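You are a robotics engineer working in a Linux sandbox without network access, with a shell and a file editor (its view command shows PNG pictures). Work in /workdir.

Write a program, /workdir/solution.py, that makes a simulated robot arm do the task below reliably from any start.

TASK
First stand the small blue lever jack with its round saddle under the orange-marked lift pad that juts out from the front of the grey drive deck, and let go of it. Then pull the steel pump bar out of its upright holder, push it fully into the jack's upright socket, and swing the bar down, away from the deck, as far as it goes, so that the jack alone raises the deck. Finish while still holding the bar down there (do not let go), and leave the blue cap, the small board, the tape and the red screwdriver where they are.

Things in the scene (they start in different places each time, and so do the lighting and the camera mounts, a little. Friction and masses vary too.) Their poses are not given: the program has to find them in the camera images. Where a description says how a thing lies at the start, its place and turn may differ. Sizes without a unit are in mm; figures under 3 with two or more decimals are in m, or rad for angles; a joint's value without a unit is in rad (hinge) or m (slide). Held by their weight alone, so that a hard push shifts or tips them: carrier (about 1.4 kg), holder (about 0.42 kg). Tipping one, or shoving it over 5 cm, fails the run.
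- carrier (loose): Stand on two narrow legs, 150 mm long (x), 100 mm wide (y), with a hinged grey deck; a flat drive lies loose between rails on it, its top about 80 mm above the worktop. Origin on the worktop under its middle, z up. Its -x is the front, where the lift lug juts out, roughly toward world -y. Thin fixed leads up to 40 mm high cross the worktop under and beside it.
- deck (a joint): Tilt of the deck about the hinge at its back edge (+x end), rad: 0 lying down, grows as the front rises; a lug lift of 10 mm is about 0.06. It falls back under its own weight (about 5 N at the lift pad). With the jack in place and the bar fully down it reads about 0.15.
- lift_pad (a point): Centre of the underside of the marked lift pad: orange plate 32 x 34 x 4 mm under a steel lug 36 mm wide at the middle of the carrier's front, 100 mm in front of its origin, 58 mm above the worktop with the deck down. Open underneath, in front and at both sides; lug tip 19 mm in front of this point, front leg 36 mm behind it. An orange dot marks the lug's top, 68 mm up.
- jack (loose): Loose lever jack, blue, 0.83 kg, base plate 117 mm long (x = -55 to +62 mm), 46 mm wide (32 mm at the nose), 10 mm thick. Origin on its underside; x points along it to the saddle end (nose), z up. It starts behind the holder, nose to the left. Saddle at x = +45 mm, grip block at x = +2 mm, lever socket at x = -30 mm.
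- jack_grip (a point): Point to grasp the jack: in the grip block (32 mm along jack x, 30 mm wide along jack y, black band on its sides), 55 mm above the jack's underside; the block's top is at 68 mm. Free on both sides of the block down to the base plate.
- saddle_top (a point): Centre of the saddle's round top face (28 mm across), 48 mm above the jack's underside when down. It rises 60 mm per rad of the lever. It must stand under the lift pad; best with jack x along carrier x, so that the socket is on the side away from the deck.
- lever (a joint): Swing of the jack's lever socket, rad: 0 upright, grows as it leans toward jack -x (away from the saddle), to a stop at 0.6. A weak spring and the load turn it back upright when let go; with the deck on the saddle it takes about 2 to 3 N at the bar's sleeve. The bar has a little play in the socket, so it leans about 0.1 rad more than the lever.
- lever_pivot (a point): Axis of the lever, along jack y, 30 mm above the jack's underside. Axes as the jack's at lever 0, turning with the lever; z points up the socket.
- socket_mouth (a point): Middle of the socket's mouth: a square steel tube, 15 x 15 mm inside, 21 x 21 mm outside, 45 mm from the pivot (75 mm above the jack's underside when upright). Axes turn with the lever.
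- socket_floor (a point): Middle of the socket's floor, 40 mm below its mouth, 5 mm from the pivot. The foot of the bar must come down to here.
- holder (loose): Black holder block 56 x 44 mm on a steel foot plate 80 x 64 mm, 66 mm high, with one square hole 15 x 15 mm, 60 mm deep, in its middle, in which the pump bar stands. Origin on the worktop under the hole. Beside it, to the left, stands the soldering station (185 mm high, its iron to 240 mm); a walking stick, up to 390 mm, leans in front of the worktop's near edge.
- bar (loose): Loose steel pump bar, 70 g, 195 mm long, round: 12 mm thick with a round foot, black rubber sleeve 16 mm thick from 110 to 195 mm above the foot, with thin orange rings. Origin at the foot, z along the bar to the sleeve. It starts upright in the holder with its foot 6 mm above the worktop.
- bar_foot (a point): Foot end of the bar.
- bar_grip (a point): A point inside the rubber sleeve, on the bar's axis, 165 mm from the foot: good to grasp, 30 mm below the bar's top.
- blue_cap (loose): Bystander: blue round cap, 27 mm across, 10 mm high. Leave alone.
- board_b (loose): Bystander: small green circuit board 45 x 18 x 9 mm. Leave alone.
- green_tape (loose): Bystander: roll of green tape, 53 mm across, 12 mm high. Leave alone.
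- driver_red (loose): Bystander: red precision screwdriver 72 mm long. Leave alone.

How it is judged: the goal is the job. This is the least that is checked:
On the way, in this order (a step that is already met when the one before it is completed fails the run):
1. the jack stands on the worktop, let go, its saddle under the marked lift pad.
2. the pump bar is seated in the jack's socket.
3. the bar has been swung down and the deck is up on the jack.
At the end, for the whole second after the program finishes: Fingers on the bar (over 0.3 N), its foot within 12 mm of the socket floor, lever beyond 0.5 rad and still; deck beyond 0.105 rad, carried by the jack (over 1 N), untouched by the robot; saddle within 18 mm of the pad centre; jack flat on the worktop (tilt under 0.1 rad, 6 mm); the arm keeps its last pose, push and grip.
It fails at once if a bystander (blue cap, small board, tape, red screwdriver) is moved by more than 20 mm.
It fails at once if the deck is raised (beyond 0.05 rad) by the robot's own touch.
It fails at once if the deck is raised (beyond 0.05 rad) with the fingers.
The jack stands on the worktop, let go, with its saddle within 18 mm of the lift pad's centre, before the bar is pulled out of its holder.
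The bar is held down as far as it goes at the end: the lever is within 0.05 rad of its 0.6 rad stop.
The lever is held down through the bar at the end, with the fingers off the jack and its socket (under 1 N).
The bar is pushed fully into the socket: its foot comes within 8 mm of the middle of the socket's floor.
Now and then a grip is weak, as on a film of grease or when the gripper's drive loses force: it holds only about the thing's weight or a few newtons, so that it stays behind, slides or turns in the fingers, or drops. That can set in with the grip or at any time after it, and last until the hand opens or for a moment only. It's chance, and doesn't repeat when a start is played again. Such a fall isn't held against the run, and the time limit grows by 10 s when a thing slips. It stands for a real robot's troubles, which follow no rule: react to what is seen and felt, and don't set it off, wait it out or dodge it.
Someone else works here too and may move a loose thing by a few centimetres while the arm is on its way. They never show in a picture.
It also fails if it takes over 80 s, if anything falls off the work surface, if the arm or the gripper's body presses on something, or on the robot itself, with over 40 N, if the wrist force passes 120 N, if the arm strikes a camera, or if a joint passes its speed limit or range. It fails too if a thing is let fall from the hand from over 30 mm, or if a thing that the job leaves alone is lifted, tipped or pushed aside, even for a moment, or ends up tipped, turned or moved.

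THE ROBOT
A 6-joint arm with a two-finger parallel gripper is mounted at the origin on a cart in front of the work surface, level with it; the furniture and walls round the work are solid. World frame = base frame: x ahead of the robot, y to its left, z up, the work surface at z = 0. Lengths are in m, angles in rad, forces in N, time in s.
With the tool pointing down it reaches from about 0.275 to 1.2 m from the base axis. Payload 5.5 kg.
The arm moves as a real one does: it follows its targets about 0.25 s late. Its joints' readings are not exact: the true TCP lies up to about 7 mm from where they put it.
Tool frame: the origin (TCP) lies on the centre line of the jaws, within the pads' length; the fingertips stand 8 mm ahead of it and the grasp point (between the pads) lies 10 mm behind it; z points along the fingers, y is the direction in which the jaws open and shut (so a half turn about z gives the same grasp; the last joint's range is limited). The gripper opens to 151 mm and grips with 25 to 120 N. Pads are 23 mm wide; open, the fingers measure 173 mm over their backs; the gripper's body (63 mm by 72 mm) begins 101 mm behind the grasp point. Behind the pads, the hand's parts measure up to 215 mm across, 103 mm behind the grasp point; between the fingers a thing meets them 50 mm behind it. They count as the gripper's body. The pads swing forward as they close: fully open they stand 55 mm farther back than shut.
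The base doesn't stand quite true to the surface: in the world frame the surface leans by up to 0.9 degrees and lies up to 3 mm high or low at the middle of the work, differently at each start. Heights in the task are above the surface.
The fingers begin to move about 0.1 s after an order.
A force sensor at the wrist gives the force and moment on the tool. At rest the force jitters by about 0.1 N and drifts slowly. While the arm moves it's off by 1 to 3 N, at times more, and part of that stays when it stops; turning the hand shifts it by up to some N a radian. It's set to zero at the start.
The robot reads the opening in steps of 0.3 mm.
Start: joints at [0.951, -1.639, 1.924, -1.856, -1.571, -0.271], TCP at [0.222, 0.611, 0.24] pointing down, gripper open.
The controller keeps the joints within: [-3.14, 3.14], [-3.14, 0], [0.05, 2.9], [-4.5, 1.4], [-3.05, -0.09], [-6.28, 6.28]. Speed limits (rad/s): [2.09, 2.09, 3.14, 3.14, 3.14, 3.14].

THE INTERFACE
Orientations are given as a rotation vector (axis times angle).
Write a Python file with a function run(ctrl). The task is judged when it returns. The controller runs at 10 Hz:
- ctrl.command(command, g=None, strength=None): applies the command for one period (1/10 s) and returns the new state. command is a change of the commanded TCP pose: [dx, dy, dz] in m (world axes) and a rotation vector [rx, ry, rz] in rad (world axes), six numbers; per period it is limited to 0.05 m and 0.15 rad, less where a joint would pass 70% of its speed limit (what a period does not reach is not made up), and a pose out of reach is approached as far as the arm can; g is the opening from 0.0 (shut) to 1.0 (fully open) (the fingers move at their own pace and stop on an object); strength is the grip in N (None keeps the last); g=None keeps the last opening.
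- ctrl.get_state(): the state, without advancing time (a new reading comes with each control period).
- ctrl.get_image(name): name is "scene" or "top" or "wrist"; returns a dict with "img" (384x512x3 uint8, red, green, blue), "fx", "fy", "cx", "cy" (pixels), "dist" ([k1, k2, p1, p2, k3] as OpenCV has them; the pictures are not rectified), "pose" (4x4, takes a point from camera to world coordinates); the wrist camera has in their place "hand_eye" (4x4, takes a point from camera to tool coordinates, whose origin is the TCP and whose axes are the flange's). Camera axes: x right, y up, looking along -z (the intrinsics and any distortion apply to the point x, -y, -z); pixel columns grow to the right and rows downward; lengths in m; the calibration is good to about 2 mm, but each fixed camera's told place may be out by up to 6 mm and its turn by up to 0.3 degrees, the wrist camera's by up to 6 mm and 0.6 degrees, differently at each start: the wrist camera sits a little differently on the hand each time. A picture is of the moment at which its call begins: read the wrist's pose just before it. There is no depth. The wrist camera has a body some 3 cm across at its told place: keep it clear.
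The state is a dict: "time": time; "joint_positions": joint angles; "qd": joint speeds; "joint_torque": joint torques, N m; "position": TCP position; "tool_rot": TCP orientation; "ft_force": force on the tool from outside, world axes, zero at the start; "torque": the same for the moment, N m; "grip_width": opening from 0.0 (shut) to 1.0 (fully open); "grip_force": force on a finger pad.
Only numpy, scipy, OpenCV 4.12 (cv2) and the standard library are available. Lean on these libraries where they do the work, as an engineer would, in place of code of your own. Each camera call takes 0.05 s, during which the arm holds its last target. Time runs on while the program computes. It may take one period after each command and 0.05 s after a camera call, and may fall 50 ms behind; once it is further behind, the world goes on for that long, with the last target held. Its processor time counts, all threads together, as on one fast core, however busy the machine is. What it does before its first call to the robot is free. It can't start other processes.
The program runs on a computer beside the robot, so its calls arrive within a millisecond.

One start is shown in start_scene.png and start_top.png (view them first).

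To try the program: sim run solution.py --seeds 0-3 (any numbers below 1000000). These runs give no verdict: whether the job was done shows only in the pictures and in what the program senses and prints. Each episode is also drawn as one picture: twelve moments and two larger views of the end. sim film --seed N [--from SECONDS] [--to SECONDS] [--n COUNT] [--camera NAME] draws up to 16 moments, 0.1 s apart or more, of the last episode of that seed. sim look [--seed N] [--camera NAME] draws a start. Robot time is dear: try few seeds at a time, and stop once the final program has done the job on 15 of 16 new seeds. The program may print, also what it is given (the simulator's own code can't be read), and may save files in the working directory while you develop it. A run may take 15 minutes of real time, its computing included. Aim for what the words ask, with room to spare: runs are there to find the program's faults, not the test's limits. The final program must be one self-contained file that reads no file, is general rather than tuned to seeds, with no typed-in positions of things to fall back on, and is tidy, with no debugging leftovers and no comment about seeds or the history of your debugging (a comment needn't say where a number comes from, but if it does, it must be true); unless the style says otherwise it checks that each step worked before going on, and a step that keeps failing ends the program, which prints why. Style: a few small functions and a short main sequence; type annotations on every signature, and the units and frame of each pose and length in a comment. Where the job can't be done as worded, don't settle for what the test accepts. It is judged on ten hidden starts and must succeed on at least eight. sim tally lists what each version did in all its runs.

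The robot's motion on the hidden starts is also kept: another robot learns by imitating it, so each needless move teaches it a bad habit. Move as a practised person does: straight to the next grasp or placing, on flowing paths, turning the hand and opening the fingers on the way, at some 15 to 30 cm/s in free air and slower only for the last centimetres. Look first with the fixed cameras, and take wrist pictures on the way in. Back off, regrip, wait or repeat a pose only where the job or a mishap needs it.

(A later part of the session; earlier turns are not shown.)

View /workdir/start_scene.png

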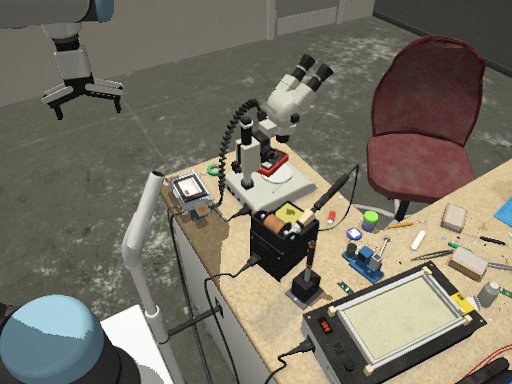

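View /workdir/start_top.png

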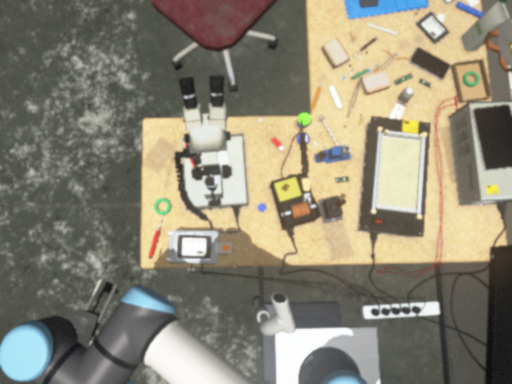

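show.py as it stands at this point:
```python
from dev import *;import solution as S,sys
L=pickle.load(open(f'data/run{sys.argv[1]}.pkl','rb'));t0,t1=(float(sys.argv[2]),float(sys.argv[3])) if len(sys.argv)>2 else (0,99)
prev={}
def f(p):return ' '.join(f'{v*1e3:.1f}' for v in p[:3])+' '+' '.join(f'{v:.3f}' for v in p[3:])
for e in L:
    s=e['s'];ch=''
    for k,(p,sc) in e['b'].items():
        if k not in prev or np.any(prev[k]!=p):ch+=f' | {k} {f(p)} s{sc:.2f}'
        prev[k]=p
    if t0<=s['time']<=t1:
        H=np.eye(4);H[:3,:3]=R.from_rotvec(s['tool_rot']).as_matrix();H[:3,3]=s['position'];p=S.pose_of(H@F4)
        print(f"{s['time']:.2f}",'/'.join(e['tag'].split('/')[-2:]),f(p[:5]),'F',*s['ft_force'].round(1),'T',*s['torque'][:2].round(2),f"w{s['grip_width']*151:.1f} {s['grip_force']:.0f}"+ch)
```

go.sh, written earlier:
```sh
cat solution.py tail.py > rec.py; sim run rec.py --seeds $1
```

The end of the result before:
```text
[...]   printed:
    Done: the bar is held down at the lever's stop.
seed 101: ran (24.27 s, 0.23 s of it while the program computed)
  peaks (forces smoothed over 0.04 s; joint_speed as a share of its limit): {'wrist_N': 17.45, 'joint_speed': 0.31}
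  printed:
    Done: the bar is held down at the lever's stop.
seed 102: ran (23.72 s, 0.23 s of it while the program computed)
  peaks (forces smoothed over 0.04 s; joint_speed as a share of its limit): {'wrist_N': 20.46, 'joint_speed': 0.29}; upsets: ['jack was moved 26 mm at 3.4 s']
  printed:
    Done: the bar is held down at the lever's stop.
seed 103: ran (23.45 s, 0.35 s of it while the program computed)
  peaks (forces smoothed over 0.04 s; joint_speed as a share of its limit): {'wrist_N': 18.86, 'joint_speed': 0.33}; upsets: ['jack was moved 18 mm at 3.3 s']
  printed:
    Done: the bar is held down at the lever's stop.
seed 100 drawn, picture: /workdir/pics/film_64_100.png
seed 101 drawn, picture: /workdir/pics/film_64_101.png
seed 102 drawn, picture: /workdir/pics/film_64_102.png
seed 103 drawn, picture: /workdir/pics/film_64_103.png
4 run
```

```bash
cd /workdir && sim run solution.py --seeds 104-109 | tee fin2.txt
```

View /workdir/pics/film_64_102.png

```text
seed 104: ran (23.77 s, 0.17 s of it while the program computed)
  peaks (forces smoothed over 0.04 s; joint_speed as a share of its limit): {'wrist_N': 16.97, 'joint_speed': 0.3}
  printed:
    Done: the bar is held down at the lever's stop.
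seed 105: ran (23.8 s, 0.25 s of it while the program computed)
  peaks (forces smoothed over 0.04 s; joint_speed as a share of its limit): {'wrist_N': 21.84, 'joint_speed': 0.31}; upsets: ['jack was moved 29 mm at 3.6 s']
  printed:
    Done: the bar is held down at the lever's stop.
seed 106: ran (24.04 s, 0.24 s of it while the program computed)
  peaks (forces smoothed over 0.04 s; joint_speed as a share of its limit): {'wrist_N': 18.97, 'joint_speed': 0.29}
  printed:
    Done: the bar is held down at the lever's stop.
seed 107: ran (23.45 s, 0.25 s of it while the program computed)
  peaks (forces smoothed over 0.04 s; joint_speed as a share of its limit): {'wrist_N': 16.82, 'joint_speed': 0.31}
  printed:
    Done: the bar is held down at the lever's stop.
seed 108: ran (31.73 s, 0.23 s of it while the program computed)
  peaks (forces smoothed over 0.04 s; joint_speed as a share of its limit): {'wrist_N': 27.53, 'joint_speed': 0.3}; upsets: ['jack was moved 27 mm at 3.3 s']
  printed:
    Trying again: the grip on the jack was weak.
    Trying again: the grip on the bar was weak.
    Trying again: the grip on the bar was weak.
    Done: the bar is held down at the lever's stop.
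seed 109: ran (24.46 s, 0.21 s of it while the program computed)
  peaks (forces smoothed over 0.04 s; joint_speed as a share of its limit): {'wrist_N': 21.81, 'joint_speed': 0.31}
  printed:
    Done: the bar is held down at the lever's stop.
seed 104 drawn, picture: /workdir/pics/film_70_104.png
seed 105 drawn, picture: /workdir/pics/film_70_105.png
seed 106 drawn, picture: /workdir/pics/film_70_106.png
seed 107 drawn, picture: /workdir/pics/film_70_107.png
seed 108 drawn, picture: /workdir/pics/film_70_108.png
seed 109 drawn, picture: /workdir/pics/film_70_109.png
6 run
```

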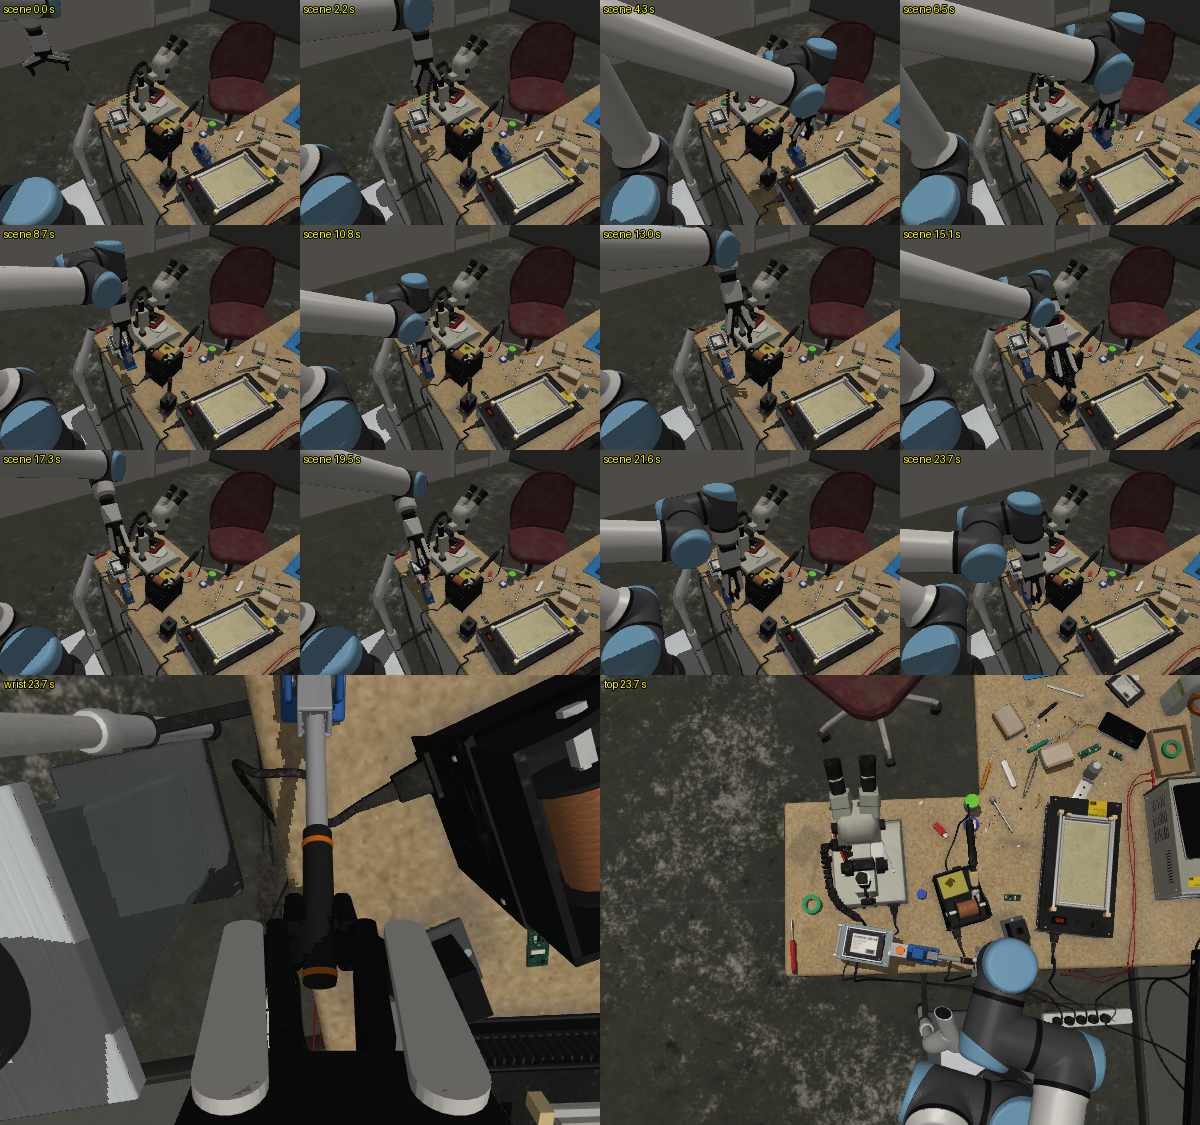

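```bash
cd /workdir && sim film --seed 108 --from 5 --to 23 --n 16 --camera wrist; sh go.sh 108 | tee out.txt; python3 summ.py
```

```text
picture: /workdir/pics/part_1_108.png
seed 108: ran (25.66 s, 0.11 s of it while the program computed)
  peaks (forces smoothed over 0.04 s; joint_speed as a share of its limit): {'wrist_N': 20.06, 'joint_speed': 0.33}; upsets: ['jack was moved 27 mm at 3.2 s']
  printed:
    Done: the bar is held down at the lever's stop.
    log 50064
seed 108 drawn, picture: /workdir/pics/film_71_108.png
1 run
50064 q1min -0.360 jack mv24 z4.5 s0.50 pad mv7 z2.3 s0.67 | setF 17 z4.0 | miss 0.6 floor 2.4 F21 lat1.3 held -0.680 s0.63 | lean 0.804 F[-1.8 -2.4  1.6]
```

View /workdir/pics/part_1_108.png

```bash
cd /workdir && python3 show.py 50064 4.5 25.7 | cut -c1-220
```

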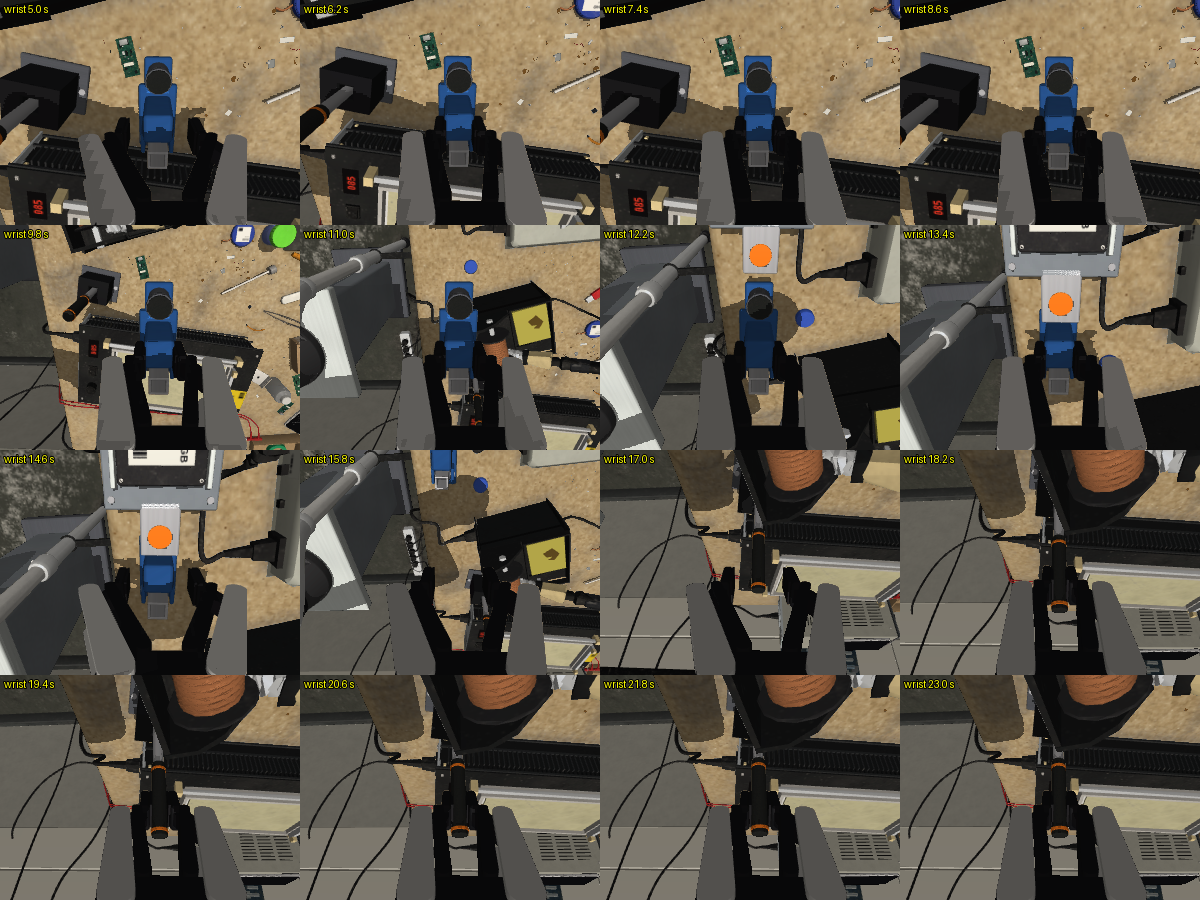

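```text
4.51 pick_jack/glide 606.8 -76.0 83.9 1.573 0.086 F 0.5 -0.3 -0.4 T 0.23 -0.02 w60.1 0
4.66 pick_jack/glide 606.8 -76.1 73.9 1.573 0.086 F 0.6 -0.7 -0.0 T 0.24 -0.0 w60.1 0 | jack 606.8 -76.1 4.5 1.573 0.015 -0.015 s0.50
4.76 pick_jack/arrive 606.8 -76.1 69.0 1.573 0.086 F 0.4 0.2 -0.3 T 0.26 -0.01 w60.1 0
4.86 pick_jack/arrive 606.8 -76.1 65.8 1.573 0.086 F 0.6 -0.4 -0.7 T 0.25 -0.02 w60.1 0
4.96 pick_jack/close 606.8 -76.1 64.1 1.573 0.086 F 0.2 -0.7 -0.4 T 0.24 -0.01 w60.1 0
5.06 pick_jack/close 606.8 -76.1 63.3 1.573 0.086 F -0.0 -0.5 -0.1 T 0.24 -0.01 w45.8 0
5.16 pick_jack/close 606.7 -76.2 62.8 1.573 0.086 F -7.3 -1.9 7.0 T -0.28 1.49 w29.9 6
5.26 pick_jack/close 607.4 -76.4 63.3 1.573 0.087 F -2.4 1.3 11.2 T 0.46 0.98 w27.1 57
5.41 set_jack/glide 607.3 -76.3 63.4 1.573 0.087 F 2.8 -0.9 -2.4 T 0.1 -0.99 w27.1 56 | held 5.0 -0.9 -58.6 0.000 -0.069 -0.014 s0.46
5.51 set_jack/glide 606.1 -75.8 65.2 1.573 0.085 F -0.2 -1.0 -10.4 T 0.55 0.04 w27.1 56
5.66 set_jack/glide 606.2 -75.9 76.4 1.573 0.085 F 1.4 -0.5 -10.0 T 0.5 -0.1 w27.1 56
5.76 set_jack/glide 606.2 -75.9 88.4 1.573 0.085 F 0.4 -0.3 -9.4 T 0.53 -0.06 w27.1 56
5.91 set_jack/glide 606.9 -76.1 115.4 1.573 0.086 F 1.6 -0.6 -8.1 T 0.49 -0.13 w27.1 56
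6.01 set_jack/glide 606.8 -76.2 135.7 1.573 0.085 F 1.6 -6.5 -11.5 T 0.99 -1.26 w26.8 63
6.16 set_jack/glide 607.5 -76.4 170.6 1.573 0.086 F -0.3 -0.3 -9.2 T 0.51 -0.14 w26.8 63
6.26 set_jack/glide 607.4 -76.3 193.4 1.573 0.085 F 0.5 0.6 -11.0 T 0.53 -0.05 w26.8 63
6.41 set_jack/glide 607.7 -76.2 229.9 1.573 0.086 F 2.4 -0.8 -8.3 T 0.41 -0.19 w26.8 63
6.51 set_jack/glide 606.3 -74.5 252.6 1.573 0.086 F 2.7 -2.8 -8.5 T 0.04 -0.36 w26.8 63
6.66 set_jack/glide 598.6 -63.0 282.5 1.571 0.087 F 2.5 -0.9 -6.1 T 0.1 -0.35 w26.8 63
6.76 set_jack/glide 589.5 -49.8 295.7 1.568 0.089 F 2.8 -1.6 -8.7 T 0.15 -0.3 w26.8 63
6.91 set_jack/glide 571.8 -23.8 308.4 1.563 0.091 F 3.1 -0.8 -7.8 T 0.38 -0.18 w26.8 63
7.01 set_jack/glide 559.2 -5.5 313.2 1.560 0.093 F 0.1 -1.6 -7.0 T 0.34 -0.23 w26.8 63
7.16 set_jack/glide 539.0 24.0 317.3 1.555 0.096 F -0.2 1.2 -5.5 T 0.49 -0.15 w26.8 63
7.26 set_jack/glide 525.8 43.2 318.6 1.551 0.099 F 1.1 -0.2 -6.9 T 0.4 -0.23 w26.8 63
7.41 set_jack/glide 505.2 73.2 318.9 1.545 0.102 F 0.2 0.5 -6.0 T 0.55 -0.14 w26.8 63
7.51 set_jack/glide 492.0 92.5 318.1 1.541 0.105 F 0.5 0.1 -5.0 T 0.45 -0.24 w26.8 63
7.66 set_jack/glide 471.5 122.3 314.6 1.536 0.110 F -0.5 -1.9 -6.9 T 0.6 -0.16 w26.8 63
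7.76 set_jack/glide 458.6 141.3 310.6 1.532 0.115 F 0.5 -1.1 -6.1 T 0.55 -0.23 w26.8 63
7.91 set_jack/glide 439.1 169.6 300.1 1.527 0.124 F -0.5 -1.0 -5.7 T 0.78 -0.1 w26.8 63
8.01 set_jack/glide 427.9 186.2 289.7 1.524 0.133 F -1.2 -0.6 -5.9 T 0.84 -0.11 w26.8 63
8.16 set_jack/glide 413.8 206.8 266.2 1.520 0.150 F 0.3 1.8 -6.9 T 1.16 0.06 w26.8 63
8.26 set_jack/glide 408.5 215.1 247.3 1.519 0.163 F 0.6 0.8 -5.5 T 1.17 -0.05 w26.8 63
8.41 set_jack/glide 404.3 221.3 214.8 1.517 0.185 F 0.4 0.0 -10.0 T 1.34 0.02 w26.8 63 | pad 411.7 309.1 -1.4 1.511 -0.000 0.000 s0.93
8.51 set_jack/glide 404.6 222.4 195.5 1.516 0.197 F 0.6 -1.2 -7.1 T 1.26 -0.21 w26.8 63
8.66 set_jack/glide 405.5 222.6 168.7 1.513 0.214 F -1.2 0.2 -9.3 T 1.36 -0.22 w26.8 63 | pad 411.9 309.1 -0.3 1.506 0.000 0.000 s0.94
8.76 set_jack/glide 405.9 222.7 154.4 1.511 0.222 F 0.4 -0.4 -7.6 T 1.4 -0.27 w26.8 63
8.91 set_jack/glide 405.9 222.9 136.3 1.508 0.231 F 0.0 0.3 -8.0 T 1.47 -0.23 w26.8 63 | pad 412.1 309.0 -0.6 1.504 -0.000 -0.000 s0.85
9.01 set_jack/glide 405.9 223.0 126.8 1.507 0.235 F 0.5 -0.7 -7.7 T 1.47 -0.25 w26.8 63
9.16 set_jack/glide 405.8 223.2 114.3 1.506 0.238 F -0.1 0.5 -7.9 T 1.48 -0.23 w26.8 63 | pad 412.2 308.9 0.0 1.504 -0.000 -0.001 s0.85
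9.26 set_jack/glide 405.9 223.3 107.1 1.505 0.238 F -0.7 -0.0 -7.8 T 1.48 -0.26 w26.8 63
9.41 set_jack/glide 405.8 223.4 96.1 1.505 0.239 F -0.7 -0.5 -8.0 T 1.48 -0.24 w26.8 63 | pad 412.2 308.7 0.8 1.504 0.000 -0.000 s0.80
9.51 set_jack/glide 405.9 223.8 89.5 1.505 0.238 F 0.1 -0.8 -7.1 T 1.37 -0.27 w26.8 63
9.66 set_jack/glide 405.9 226.6 80.7 1.504 0.227 F -0.7 0.2 -8.8 T 1.36 -0.24 w26.8 63 | pad 412.3 308.8 1.5 1.502 0.001 -0.001 s0.77
9.76 set_jack/glide 406.1 230.1 77.0 1.504 0.212 F -0.5 -0.4 -8.3 T 1.27 -0.26 w26.8 63
9.91 set_jack/glide 406.5 237.2 73.6 1.503 0.183 F 0.2 -0.1 -7.9 T 1.12 -0.24 w26.8 63 | pad 412.3 308.7 1.7 1.502 0.002 -0.001 s0.73
10.01 set_jack/glide 406.8 242.1 72.1 1.503 0.162 F 1.0 0.2 -8.4 T 0.99 -0.24 w26.8 63
10.16 set_jack/glide 407.3 249.8 70.0 1.502 0.127 F 0.4 -0.3 -7.5 T 0.78 -0.22 w26.8 63 | pad 412.3 308.7 2.0 1.501 0.003 -0.002 s0.69
10.26 set_jack/glide 407.7 254.3 68.6 1.502 0.105 F 0.0 -0.2 -8.4 T 0.7 -0.21 w26.8 63
10.41 set_jack/arrive 408.0 258.8 66.6 1.502 0.083 F 0.1 -0.1 -7.6 T 0.54 -0.21 w26.8 63 | pad 412.2 308.6 2.3 1.501 0.004 -0.002 s0.67
10.51 set_jack/arrive 408.1 260.3 65.9 1.502 0.076 F 0.4 -0.7 -8.1 T 0.47 -0.19 w26.8 63
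10.61 set_jack/feel_down 408.1 261.0 65.5 1.502 0.073 F 0.3 -0.3 -7.8 T 0.44 -0.19 w26.8 63
10.71 set_jack/feel_down 408.2 261.4 65.1 1.502 0.071 F -0.0 -0.2 -7.9 T 0.42 -0.19 w26.8 63
10.81 set_jack/feel_down 408.2 261.6 64.4 1.502 0.070 F 0.5 -0.5 -7.9 T 0.42 -0.19 w26.8 63
10.91 set_jack/feel_down 408.2 261.7 63.5 1.502 0.070 F 0.1 -0.2 -5.8 T 0.36 -0.1 w26.8 63
11.01 set_jack/feel_down 408.6 261.8 62.9 1.502 0.069 F -3.2 -0.3 7.1 T -0.37 1.11 w26.8 65
11.11 set_jack/feel_down 409.3 262.0 62.8 1.502 0.069 F -4.5 -0.7 16.6 T -0.92 1.81 w26.8 66
11.21 stand_jack/let_go 409.5 262.0 62.9 1.502 0.069 F -2.2 -0.6 10.2 T -0.67 0.81 w26.8 65 | jack 409.6 262.9 4.0 1.501 0.000 -0.001 s0.00
11.31 stand_jack/let_go 408.9 261.9 62.6 1.502 0.069 F 0.3 0.1 -0.1 T 0.2 -0.05 w41.1 0
11.41 stand_jack/let_go 408.9 261.9 62.7 1.502 0.069 F 0.3 -0.1 0.2 T 0.2 -0.06 w57.0 0
11.56 reach_bar/glide 408.8 261.9 63.1 1.502 0.069 F 0.4 0.1 -0.7 T 0.21 -0.07 w60.1 0 | jack 409.2 263.0 4.3 1.501 0.001 -0.009 s0.78 | pad 412.0 308.6 2.5 1.500 0.004 -0.002 s0.62 | bar 471.4 -51.5 175.3 1.501 0.000 0.
11.66 reach_bar/glide 408.7 261.9 66.1 1.502 0.069 F 0.8 -0.5 -1.1 T 0.21 -0.07 w50.0 0
11.76 reach_bar/glide 408.7 261.8 73.8 1.502 0.070 F 1.6 -0.1 -1.0 T 0.21 -0.07 w50.0 0
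11.86 reach_bar/glide 409.0 261.9 87.4 1.502 0.072 F 0.3 -0.2 -0.7 T 0.21 -0.06 w50.0 0
11.96 reach_bar/glide 409.5 262.0 107.0 1.502 0.078 F 0.7 -0.6 -0.6 T 0.21 -0.07 w50.0 0
12.06 reach_bar/glide 410.0 262.2 131.2 1.502 0.088 F -0.9 -1.2 -0.3 T 0.23 -0.08 w50.0 0
12.16 reach_bar/glide 410.4 262.2 158.2 1.502 0.105 F 0.3 -0.9 -0.5 T 0.29 -0.08 w50.0 0
12.26 reach_bar/glide 410.8 261.3 186.2 1.502 0.128 F 0.6 -0.4 -1.0 T 0.47 -0.06 w50.0 0
12.36 reach_bar/glide 412.1 256.1 212.9 1.502 0.162 F -0.0 1.6 -0.4 T 0.65 -0.03 w50.0 0
12.46 reach_bar/glide 415.1 244.2 235.4 1.502 0.206 F -0.7 0.1 0.0 T 0.75 -0.03 w50.0 0
12.56 reach_bar/glide 419.9 226.2 251.7 1.502 0.256 F 0.3 0.3 1.0 T 0.85 -0.06 w50.0 0
12.66 reach_bar/glide 425.9 204.0 262.3 1.502 0.308 F 0.2 0.9 1.7 T 0.98 -0.06 w50.0 0
12.76 reach_bar/glide 432.8 179.4 268.3 1.501 0.360 F 0.3 -0.2 0.5 T 1.1 -0.09 w50.0 0
12.86 reach_bar/glide 440.2 153.5 270.9 1.501 0.410 F -0.8 -1.1 -1.1 T 1.24 -0.11 w50.0 0
12.96 reach_bar/glide 447.7 126.7 271.2 1.501 0.460 F 0.3 -0.8 -0.8 T 1.39 -0.12 w50.0 0
13.06 reach_bar/glide 455.1 99.7 269.5 1.501 0.507 F -0.0 -0.8 0.1 T 1.51 -0.12 w50.0 0
13.16 reach_bar/glide 462.0 73.0 266.0 1.500 0.552 F 1.1 -1.3 0.3 T 1.6 -0.15 w50.0 0
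13.31 reach_bar/glide 469.9 38.0 257.5 1.500 0.605 F 1.4 -1.5 1.4 T 1.69 -0.11 w50.0 0 | bar 477.9 -49.0 175.3 1.501 0.000 -0.000 s0.57
13.41 reach_bar/glide 474.8 20.5 249.2 1.500 0.627 F 0.1 -0.8 1.3 T 1.77 -0.17 w50.0 0
13.56 reach_bar/glide 478.9 -0.5 232.4 1.501 0.644 F -0.4 0.1 -0.9 T 1.87 -0.16 w50.0 0 | bar 478.0 -49.2 175.2 1.501 0.000 -0.000 s0.56
13.66 reach_bar/glide 479.8 -11.3 221.4 1.500 0.649 F 1.4 -0.2 -1.4 T 1.89 -0.16 w50.0 0
13.81 reach_bar/glide 479.7 -24.4 206.2 1.501 0.652 F 0.0 -0.7 -0.7 T 1.91 -0.13 w50.0 0 | bar 478.2 -49.0 175.4 1.501 0.000 -0.000 s0.59
13.91 reach_bar/glide 479.5 -30.9 198.5 1.501 0.653 F -0.6 -0.2 -0.9 T 1.91 -0.13 w50.0 0
14.06 reach_bar/glide 479.0 -38.6 188.7 1.501 0.653 F 0.4 -0.8 -0.4 T 1.91 -0.13 w50.0 0 | bar 478.2 -48.9 175.5 1.501 0.000 -0.000 s0.52
14.16 reach_bar/glide 478.8 -42.9 183.2 1.501 0.654 F -0.2 0.1 0.0 T 1.9 -0.13 w50.0 0
14.31 reach_bar/glide 478.3 -49.0 175.2 1.501 0.654 F 0.0 -0.9 -0.3 T 1.92 -0.13 w50.0 0 | bar 478.3 -49.5 175.2 1.501 0.000 -0.000 s0.56
14.46 grip_bar/arrive 478.0 -52.9 170.4 1.501 0.654 F 0.3 -1.6 -0.2 T 1.9 -0.13 w50.0 0
14.56 grip_bar/arrive 477.9 -54.3 168.8 1.501 0.654 F 0.5 -1.3 0.0 T 1.91 -0.14 w50.0 0
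14.66 grip_bar/close 477.9 -55.0 168.0 1.501 0.654 F -0.1 -0.9 -0.4 T 1.91 -0.14 w50.0 0
14.76 grip_bar/close 477.9 -55.3 167.6 1.501 0.654 F 0.2 -0.8 -0.5 T 1.92 -0.12 w35.8 0
14.86 grip_bar/close 477.9 -55.5 167.4 1.501 0.654 F 0.1 -0.4 -0.7 T 1.92 -0.13 w19.6 0
14.96 grip_bar/close 478.2 -55.6 167.8 1.500 0.654 F 0.3 0.2 3.5 T 1.22 -0.17 w12.0 80
15.11 carry_bar/glide 478.1 -55.6 167.9 1.500 0.654 F 1.1 -0.0 0.1 T 1.87 -0.52 w12.0 80 | held -0.1 -0.3 9.1 -0.000 -0.649 -0.006 s0.53
15.21 carry_bar/glide 477.8 -55.6 170.5 1.501 0.654 F 0.0 -0.5 -1.5 T 2.15 -0.47 w12.0 80
15.36 carry_bar/glide 477.9 -55.6 181.8 1.501 0.654 F 0.2 -0.6 -2.1 T 2.16 -0.16 w12.0 80 | held -0.2 -0.3 8.8 -0.000 -0.649 -0.006 s0.55
15.46 carry_bar/glide 477.9 -55.6 193.8 1.501 0.654 F 2.1 -1.0 -0.4 T 2.21 -0.15 w12.0 80
15.61 carry_bar/glide 478.3 -55.6 220.7 1.501 0.654 F 1.5 -1.7 -1.8 T 2.12 -0.25 w12.0 80 | held -0.3 -0.3 8.6 -0.000 -0.649 -0.007 s0.64
15.71 carry_bar/glide 474.8 -55.6 239.7 1.501 0.653 F 2.2 -0.2 -0.3 T 1.99 -0.43 w12.0 80
15.86 carry_bar/glide 457.1 -54.7 261.6 1.502 0.652 F 1.3 -1.6 -0.4 T 1.72 -0.21 w12.0 80 | held -0.4 -0.3 8.4 -0.000 -0.651 -0.008 s0.63
15.96 carry_bar/glide 442.7 -47.2 268.6 1.503 0.652 F -1.2 -1.1 -0.8 T 1.73 -0.09 w12.0 80
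16.11 carry_bar/glide 425.4 -24.1 272.9 1.505 0.650 F -0.3 -1.8 -0.7 T 1.91 -0.05 w12.0 80 | held -0.5 -0.3 8.1 -0.000 -0.653 -0.007 s0.69
16.21 carry_bar/glide 418.4 -4.6 274.0 1.506 0.650 F -0.3 -1.1 0.7 T 1.92 -0.08 w12.0 80
16.36 carry_bar/glide 412.4 28.9 274.8 1.506 0.650 F 1.2 -1.2 1.0 T 2.01 -0.12 w12.0 80 | held -0.6 -0.3 7.8 -0.000 -0.654 -0.007 s0.81
16.46 carry_bar/glide 410.3 51.5 275.1 1.507 0.651 F 1.5 -0.1 -1.6 T 1.99 -0.13 w12.0 80
16.61 carry_bar/glide 408.8 86.7 275.4 1.507 0.652 F -0.0 -1.2 -1.1 T 2.08 -0.15 w12.0 80 | held -0.7 -0.3 7.6 -0.001 -0.656 -0.008 s0.82
16.71 carry_bar/glide 408.3 108.6 275.5 1.507 0.653 F -0.5 -1.7 -2.0 T 2.04 -0.15 w12.0 80
16.86 carry_bar/glide 407.9 140.2 275.2 1.508 0.654 F -0.9 0.5 -0.7 T 2.11 -0.16 w12.0 80 | held -0.8 -0.3 7.4 -0.001 -0.657 -0.008 s0.84
16.96 carry_bar/glide 407.6 158.7 274.9 1.508 0.655 F -1.1 -0.4 0.4 T 2.1 -0.16 w12.0 80
17.11 carry_bar/glide 407.3 183.2 274.0 1.508 0.656 F 0.1 -0.1 -1.3 T 2.14 -0.16 w12.0 80 | held -0.8 -0.3 7.2 -0.001 -0.658 -0.008 s0.81
17.21 carry_bar/glide 407.0 196.2 273.2 1.508 0.657 F 0.2 -1.0 -1.2 T 2.14 -0.16 w12.0 80
17.36 carry_bar/glide 406.8 211.8 271.7 1.508 0.657 F 0.9 -0.1 -0.9 T 2.15 -0.16 w12.0 80 | held -0.8 -0.4 7.1 -0.001 -0.659 -0.008 s0.80
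17.46 carry_bar/glide 406.7 219.0 270.4 1.508 0.658 F 0.8 0.0 -0.5 T 2.13 -0.17 w12.0 80
17.61 carry_bar/glide 406.6 225.5 266.3 1.508 0.659 F 0.7 0.2 -0.9 T 2.12 -0.17 w12.0 80 | held -0.9 -0.4 7.0 -0.001 -0.660 -0.008 s0.78
17.71 carry_bar/glide 406.5 227.6 262.7 1.508 0.659 F -0.3 -0.7 -1.2 T 2.11 -0.17 w12.0 80
17.86 carry_bar/glide 406.5 228.8 256.1 1.508 0.660 F 0.2 -0.2 0.1 T 2.09 -0.17 w12.0 80 | held -0.9 -0.4 6.9 -0.001 -0.660 -0.008 s0.74
17.96 insert_bar/arrive 406.4 229.2 252.1 1.508 0.660 F 0.6 -0.2 -0.8 T 2.13 -0.17 w12.0 80
18.06 insert_bar/arrive 406.4 229.4 249.2 1.508 0.660 F -0.1 0.1 -0.4 T 2.12 -0.18 w12.0 80
18.16 insert_bar/feel_down 406.4 229.5 247.6 1.508 0.660 F 0.4 -0.2 -0.3 T 2.09 -0.17 w12.0 80
18.26 insert_bar/feel_down 406.4 229.5 245.9 1.508 0.660 F -0.3 0.2 -0.4 T 2.08 -0.17 w12.0 80
18.36 insert_bar/feel_down 406.4 229.5 243.6 1.508 0.660 F 0.8 -0.2 -0.6 T 2.08 -0.17 w12.0 80
18.46 insert_bar/feel_down 406.4 229.6 241.0 1.508 0.660 F -0.1 -0.9 -1.2 T 2.07 -0.16 w13.4 46
18.56 insert_bar/feel_down 406.4 229.6 238.2 1.508 0.660 F 0.1 -0.9 -1.0 T 2.11 -0.18 w15.1 15
18.66 insert_bar/feel_down 406.4 229.6 235.5 1.508 0.660 F -0.1 -0.1 -0.9 T 2.03 -0.17 w15.1 14
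18.76 insert_bar/feel_down 406.5 229.6 231.6 1.508 0.660 F 0.0 0.2 -0.1 T 2.03 -0.17 w15.1 14
18.86 insert_bar/feel_down 406.5 229.6 226.3 1.508 0.660 F 0.5 0.5 -0.5 T 2.08 -0.17 w15.1 14
18.96 insert_bar/feel_down 406.5 229.6 220.1 1.508 0.660 F 0.9 -0.2 -0.8 T 2.1 -0.19 w15.1 14
19.06 insert_bar/arrive 406.4 229.6 214.0 1.508 0.660 F 0.7 -0.2 -1.5 T 2.14 -0.17 w15.1 14
19.16 insert_bar/arrive 406.4 229.5 209.7 1.508 0.661 F 0.9 0.0 -1.8 T 2.14 -0.17 w15.1 14
19.26 insert_bar/feel_down 406.4 229.5 207.4 1.508 0.661 F 0.3 -0.3 -0.8 T 2.12 -0.17 w15.1 14
19.36 insert_bar/feel_down 406.4 229.5 205.8 1.508 0.661 F 0.3 -0.2 -1.0 T 2.11 -0.18 w15.1 14
19.46 insert_bar/feel_down 406.4 229.5 204.5 1.508 0.660 F 0.0 0.2 -1.2 T 2.1 -0.17 w15.1 14
19.56 insert_bar/feel_down 406.4 229.6 203.3 1.508 0.660 F 0.6 -0.2 -0.6 T 2.1 -0.17 w15.1 14
19.66 insert_bar/feel_down 406.4 229.5 202.1 1.508 0.660 F 0.5 -0.3 -0.6 T 2.1 -0.17 w15.1 14
19.76 insert_bar/feel_down 406.5 229.5 200.9 1.508 0.660 F 0.2 -0.5 0.9 T 1.64 -0.09 w15.1 14
19.86 insert_bar/feel_down 406.5 229.6 199.8 1.508 0.660 F 0.1 -0.5 1.4 T 1.65 -0.07 w15.1 14
19.96 insert_bar/feel_down 406.5 229.6 198.6 1.508 0.660 F 0.2 -0.5 0.9 T 1.67 -0.08 w15.1 13
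20.06 insert_bar/feel_down 406.7 229.5 197.6 1.508 0.661 F 0.1 -0.1 13.5 T -0.97 0.46 w10.6 83
20.16 insert_bar/feel_down 407.2 229.6 197.3 1.507 0.661 F -1.3 -0.2 21.2 T -2.97 1.12 w10.6 84
20.31 find_bar/let_go 407.1 229.6 197.6 1.507 0.660 F -0.7 -0.2 13.0 T -1.1 0.63 w10.6 83 | held -6.9 0.0 6.3 -0.001 -0.680 0.002 s0.63
20.41 find_bar/let_go 406.5 229.6 197.3 1.508 0.660 F 0.4 -0.4 -0.4 T 1.95 -0.14 w24.9 0
20.51 find_bar/let_go 406.4 229.6 197.4 1.508 0.660 F 0.3 -0.3 0.1 T 1.93 -0.16 w41.1 0
20.76 reach_bar/glide 406.4 229.4 197.5 1.508 0.659 F 0.6 0.5 -0.1 T 2.03 -0.16 w50.0 0 | bar 413.8 225.4 207.4 1.501 -0.039 0.052 s0.71
20.91 reach_bar/glide 406.4 226.7 197.0 1.506 0.645 F -0.4 0.8 -0.3 T 2.03 -0.16 w50.0 0 | bar 417.8 217.2 208.3 1.501 -0.064 0.083 s0.67
21.01 reach_bar/glide 406.1 222.9 196.4 1.504 0.623 F 0.9 0.1 -0.2 T 1.82 -0.15 w50.0 0
21.16 reach_bar/glide 405.9 217.9 195.9 1.502 0.594 F -0.0 -0.4 0.2 T 1.76 -0.14 w50.0 0 | bar 417.3 215.7 206.9 1.501 -0.090 0.085 s0.76
21.26 grip_bar/arrive 405.7 215.3 195.5 1.502 0.578 F -0.1 -0.2 -0.3 T 1.67 -0.12 w50.0 0
21.36 grip_bar/arrive 405.6 213.3 195.2 1.501 0.566 F -0.3 -0.2 0.1 T 1.63 -0.11 w50.0 0
21.46 grip_bar/close 405.6 212.3 195.1 1.501 0.559 F -0.1 -0.6 0.1 T 1.65 -0.12 w50.0 0
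21.56 grip_bar/close 405.6 211.7 195.0 1.501 0.556 F 0.8 -0.2 -0.6 T 1.65 -0.12 w35.8 0
21.66 grip_bar/close 405.6 211.5 194.9 1.501 0.554 F 0.5 -0.3 -0.3 T 1.65 -0.12 w19.6 0
21.76 grip_bar/close 405.9 211.4 195.2 1.500 0.554 F 0.9 -0.5 3.7 T 0.95 -0.31 w12.0 80
21.91 swing/glide 405.9 211.4 195.3 1.500 0.554 F 0.8 -1.1 2.2 T 1.04 -0.41 w12.0 80 | held -2.4 -0.0 12.8 0.000 -0.650 0.000 s0.74
22.01 swing/glide 405.9 212.1 195.7 1.500 0.554 F 0.5 0.4 -0.7 T 1.72 -0.22 w12.0 80
22.11 swing/glide 405.6 210.2 195.8 1.501 0.538 F -0.1 0.9 -2.0 T 1.73 -0.23 w12.0 80
22.26 swing/glide 405.0 202.3 194.8 1.500 0.484 F 0.7 -0.8 -2.6 T 1.32 -0.27 w12.0 80 | held -2.5 -0.0 12.5 0.000 -0.651 0.001 s0.72
22.36 swing/glide 404.4 195.7 193.5 1.500 0.441 F 1.1 -1.2 -2.0 T 1.06 -0.51 w12.0 80
22.46 swing/glide 403.7 187.6 191.4 1.500 0.389 F 0.9 -0.7 -2.3 T 0.78 -0.55 w12.0 80
22.61 swing/glide 402.8 175.7 187.4 1.499 0.310 F 0.9 1.0 -0.9 T 1.09 -0.47 w12.0 81 | held -2.7 -0.0 12.2 0.000 -0.652 0.001 s0.72
22.71 swing/glide 402.2 168.3 184.5 1.500 0.260 F 1.9 1.7 0.5 T 0.68 -0.62 w12.0 81
22.81 swing/glide 401.6 160.3 180.7 1.500 0.205 F 0.9 0.3 0.9 T 0.18 -0.8 w12.0 81
22.96 swing/glide 400.7 149.0 174.6 1.499 0.125 F 1.0 -1.3 -0.5 T -0.33 -0.6 w12.0 81 | held -2.8 -0.1 11.9 0.000 -0.653 0.001 s0.72
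23.06 swing/glide 400.3 142.8 170.7 1.500 0.079 F 1.1 -0.8 1.0 T -0.75 -0.42 w12.0 81
23.16 swing/glide 400.0 137.2 166.8 1.500 0.036 F 1.9 -2.6 0.3 T -1.15 -0.24 w12.0 81
23.31 raise_deck/swing 399.7 130.9 162.1 1.500 -0.014 F 0.3 -2.2 -0.9 T -1.49 0.11 w12.0 81 | held -2.9 -0.1 11.8 0.000 -0.653 0.001 s0.58
23.41 raise_deck/swing 399.7 128.3 160.1 1.500 -0.036 F 0.1 -2.9 -0.2 T -1.61 0.38 w12.0 81
23.51 raise_deck/swing 399.6 126.4 158.4 1.500 -0.052 F -1.3 -3.0 -0.4 T -1.75 0.59 w12.0 81
23.61 raise_deck/swing 399.6 124.7 157.0 1.500 -0.067 F -1.6 -3.1 -0.5 T -1.77 0.64 w12.0 81
23.71 raise_deck/swing 399.5 123.2 155.6 1.500 -0.080 F -1.3 -2.8 -1.0 T -1.79 0.65 w12.0 81
23.81 raise_deck/swing 399.4 121.8 154.2 1.500 -0.092 F -0.7 -2.4 -1.2 T -1.8 0.52 w12.0 81
23.91 raise_deck/swing 399.3 120.4 152.9 1.500 -0.104 F -0.4 -2.9 -1.0 T -1.86 0.5 w12.0 81
24.01 raise_deck/swing 399.2 119.0 151.5 1.500 -0.116 F -1.3 -2.2 -1.1 T -1.9 0.5 w12.0 81
24.11 raise_deck/swing 399.2 117.7 150.2 1.500 -0.129 F -1.1 -2.1 0.2 T -1.74 0.58 w12.0 81
24.21 raise_deck/swing 399.1 116.3 148.9 1.500 -0.141 F -1.1 -2.0 0.5 T -1.63 0.67 w12.0 81
24.31 raise_deck/swing 399.1 115.2 147.6 1.500 -0.151 F -1.8 -2.4 1.6 T -1.65 0.76 w12.0 81
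```

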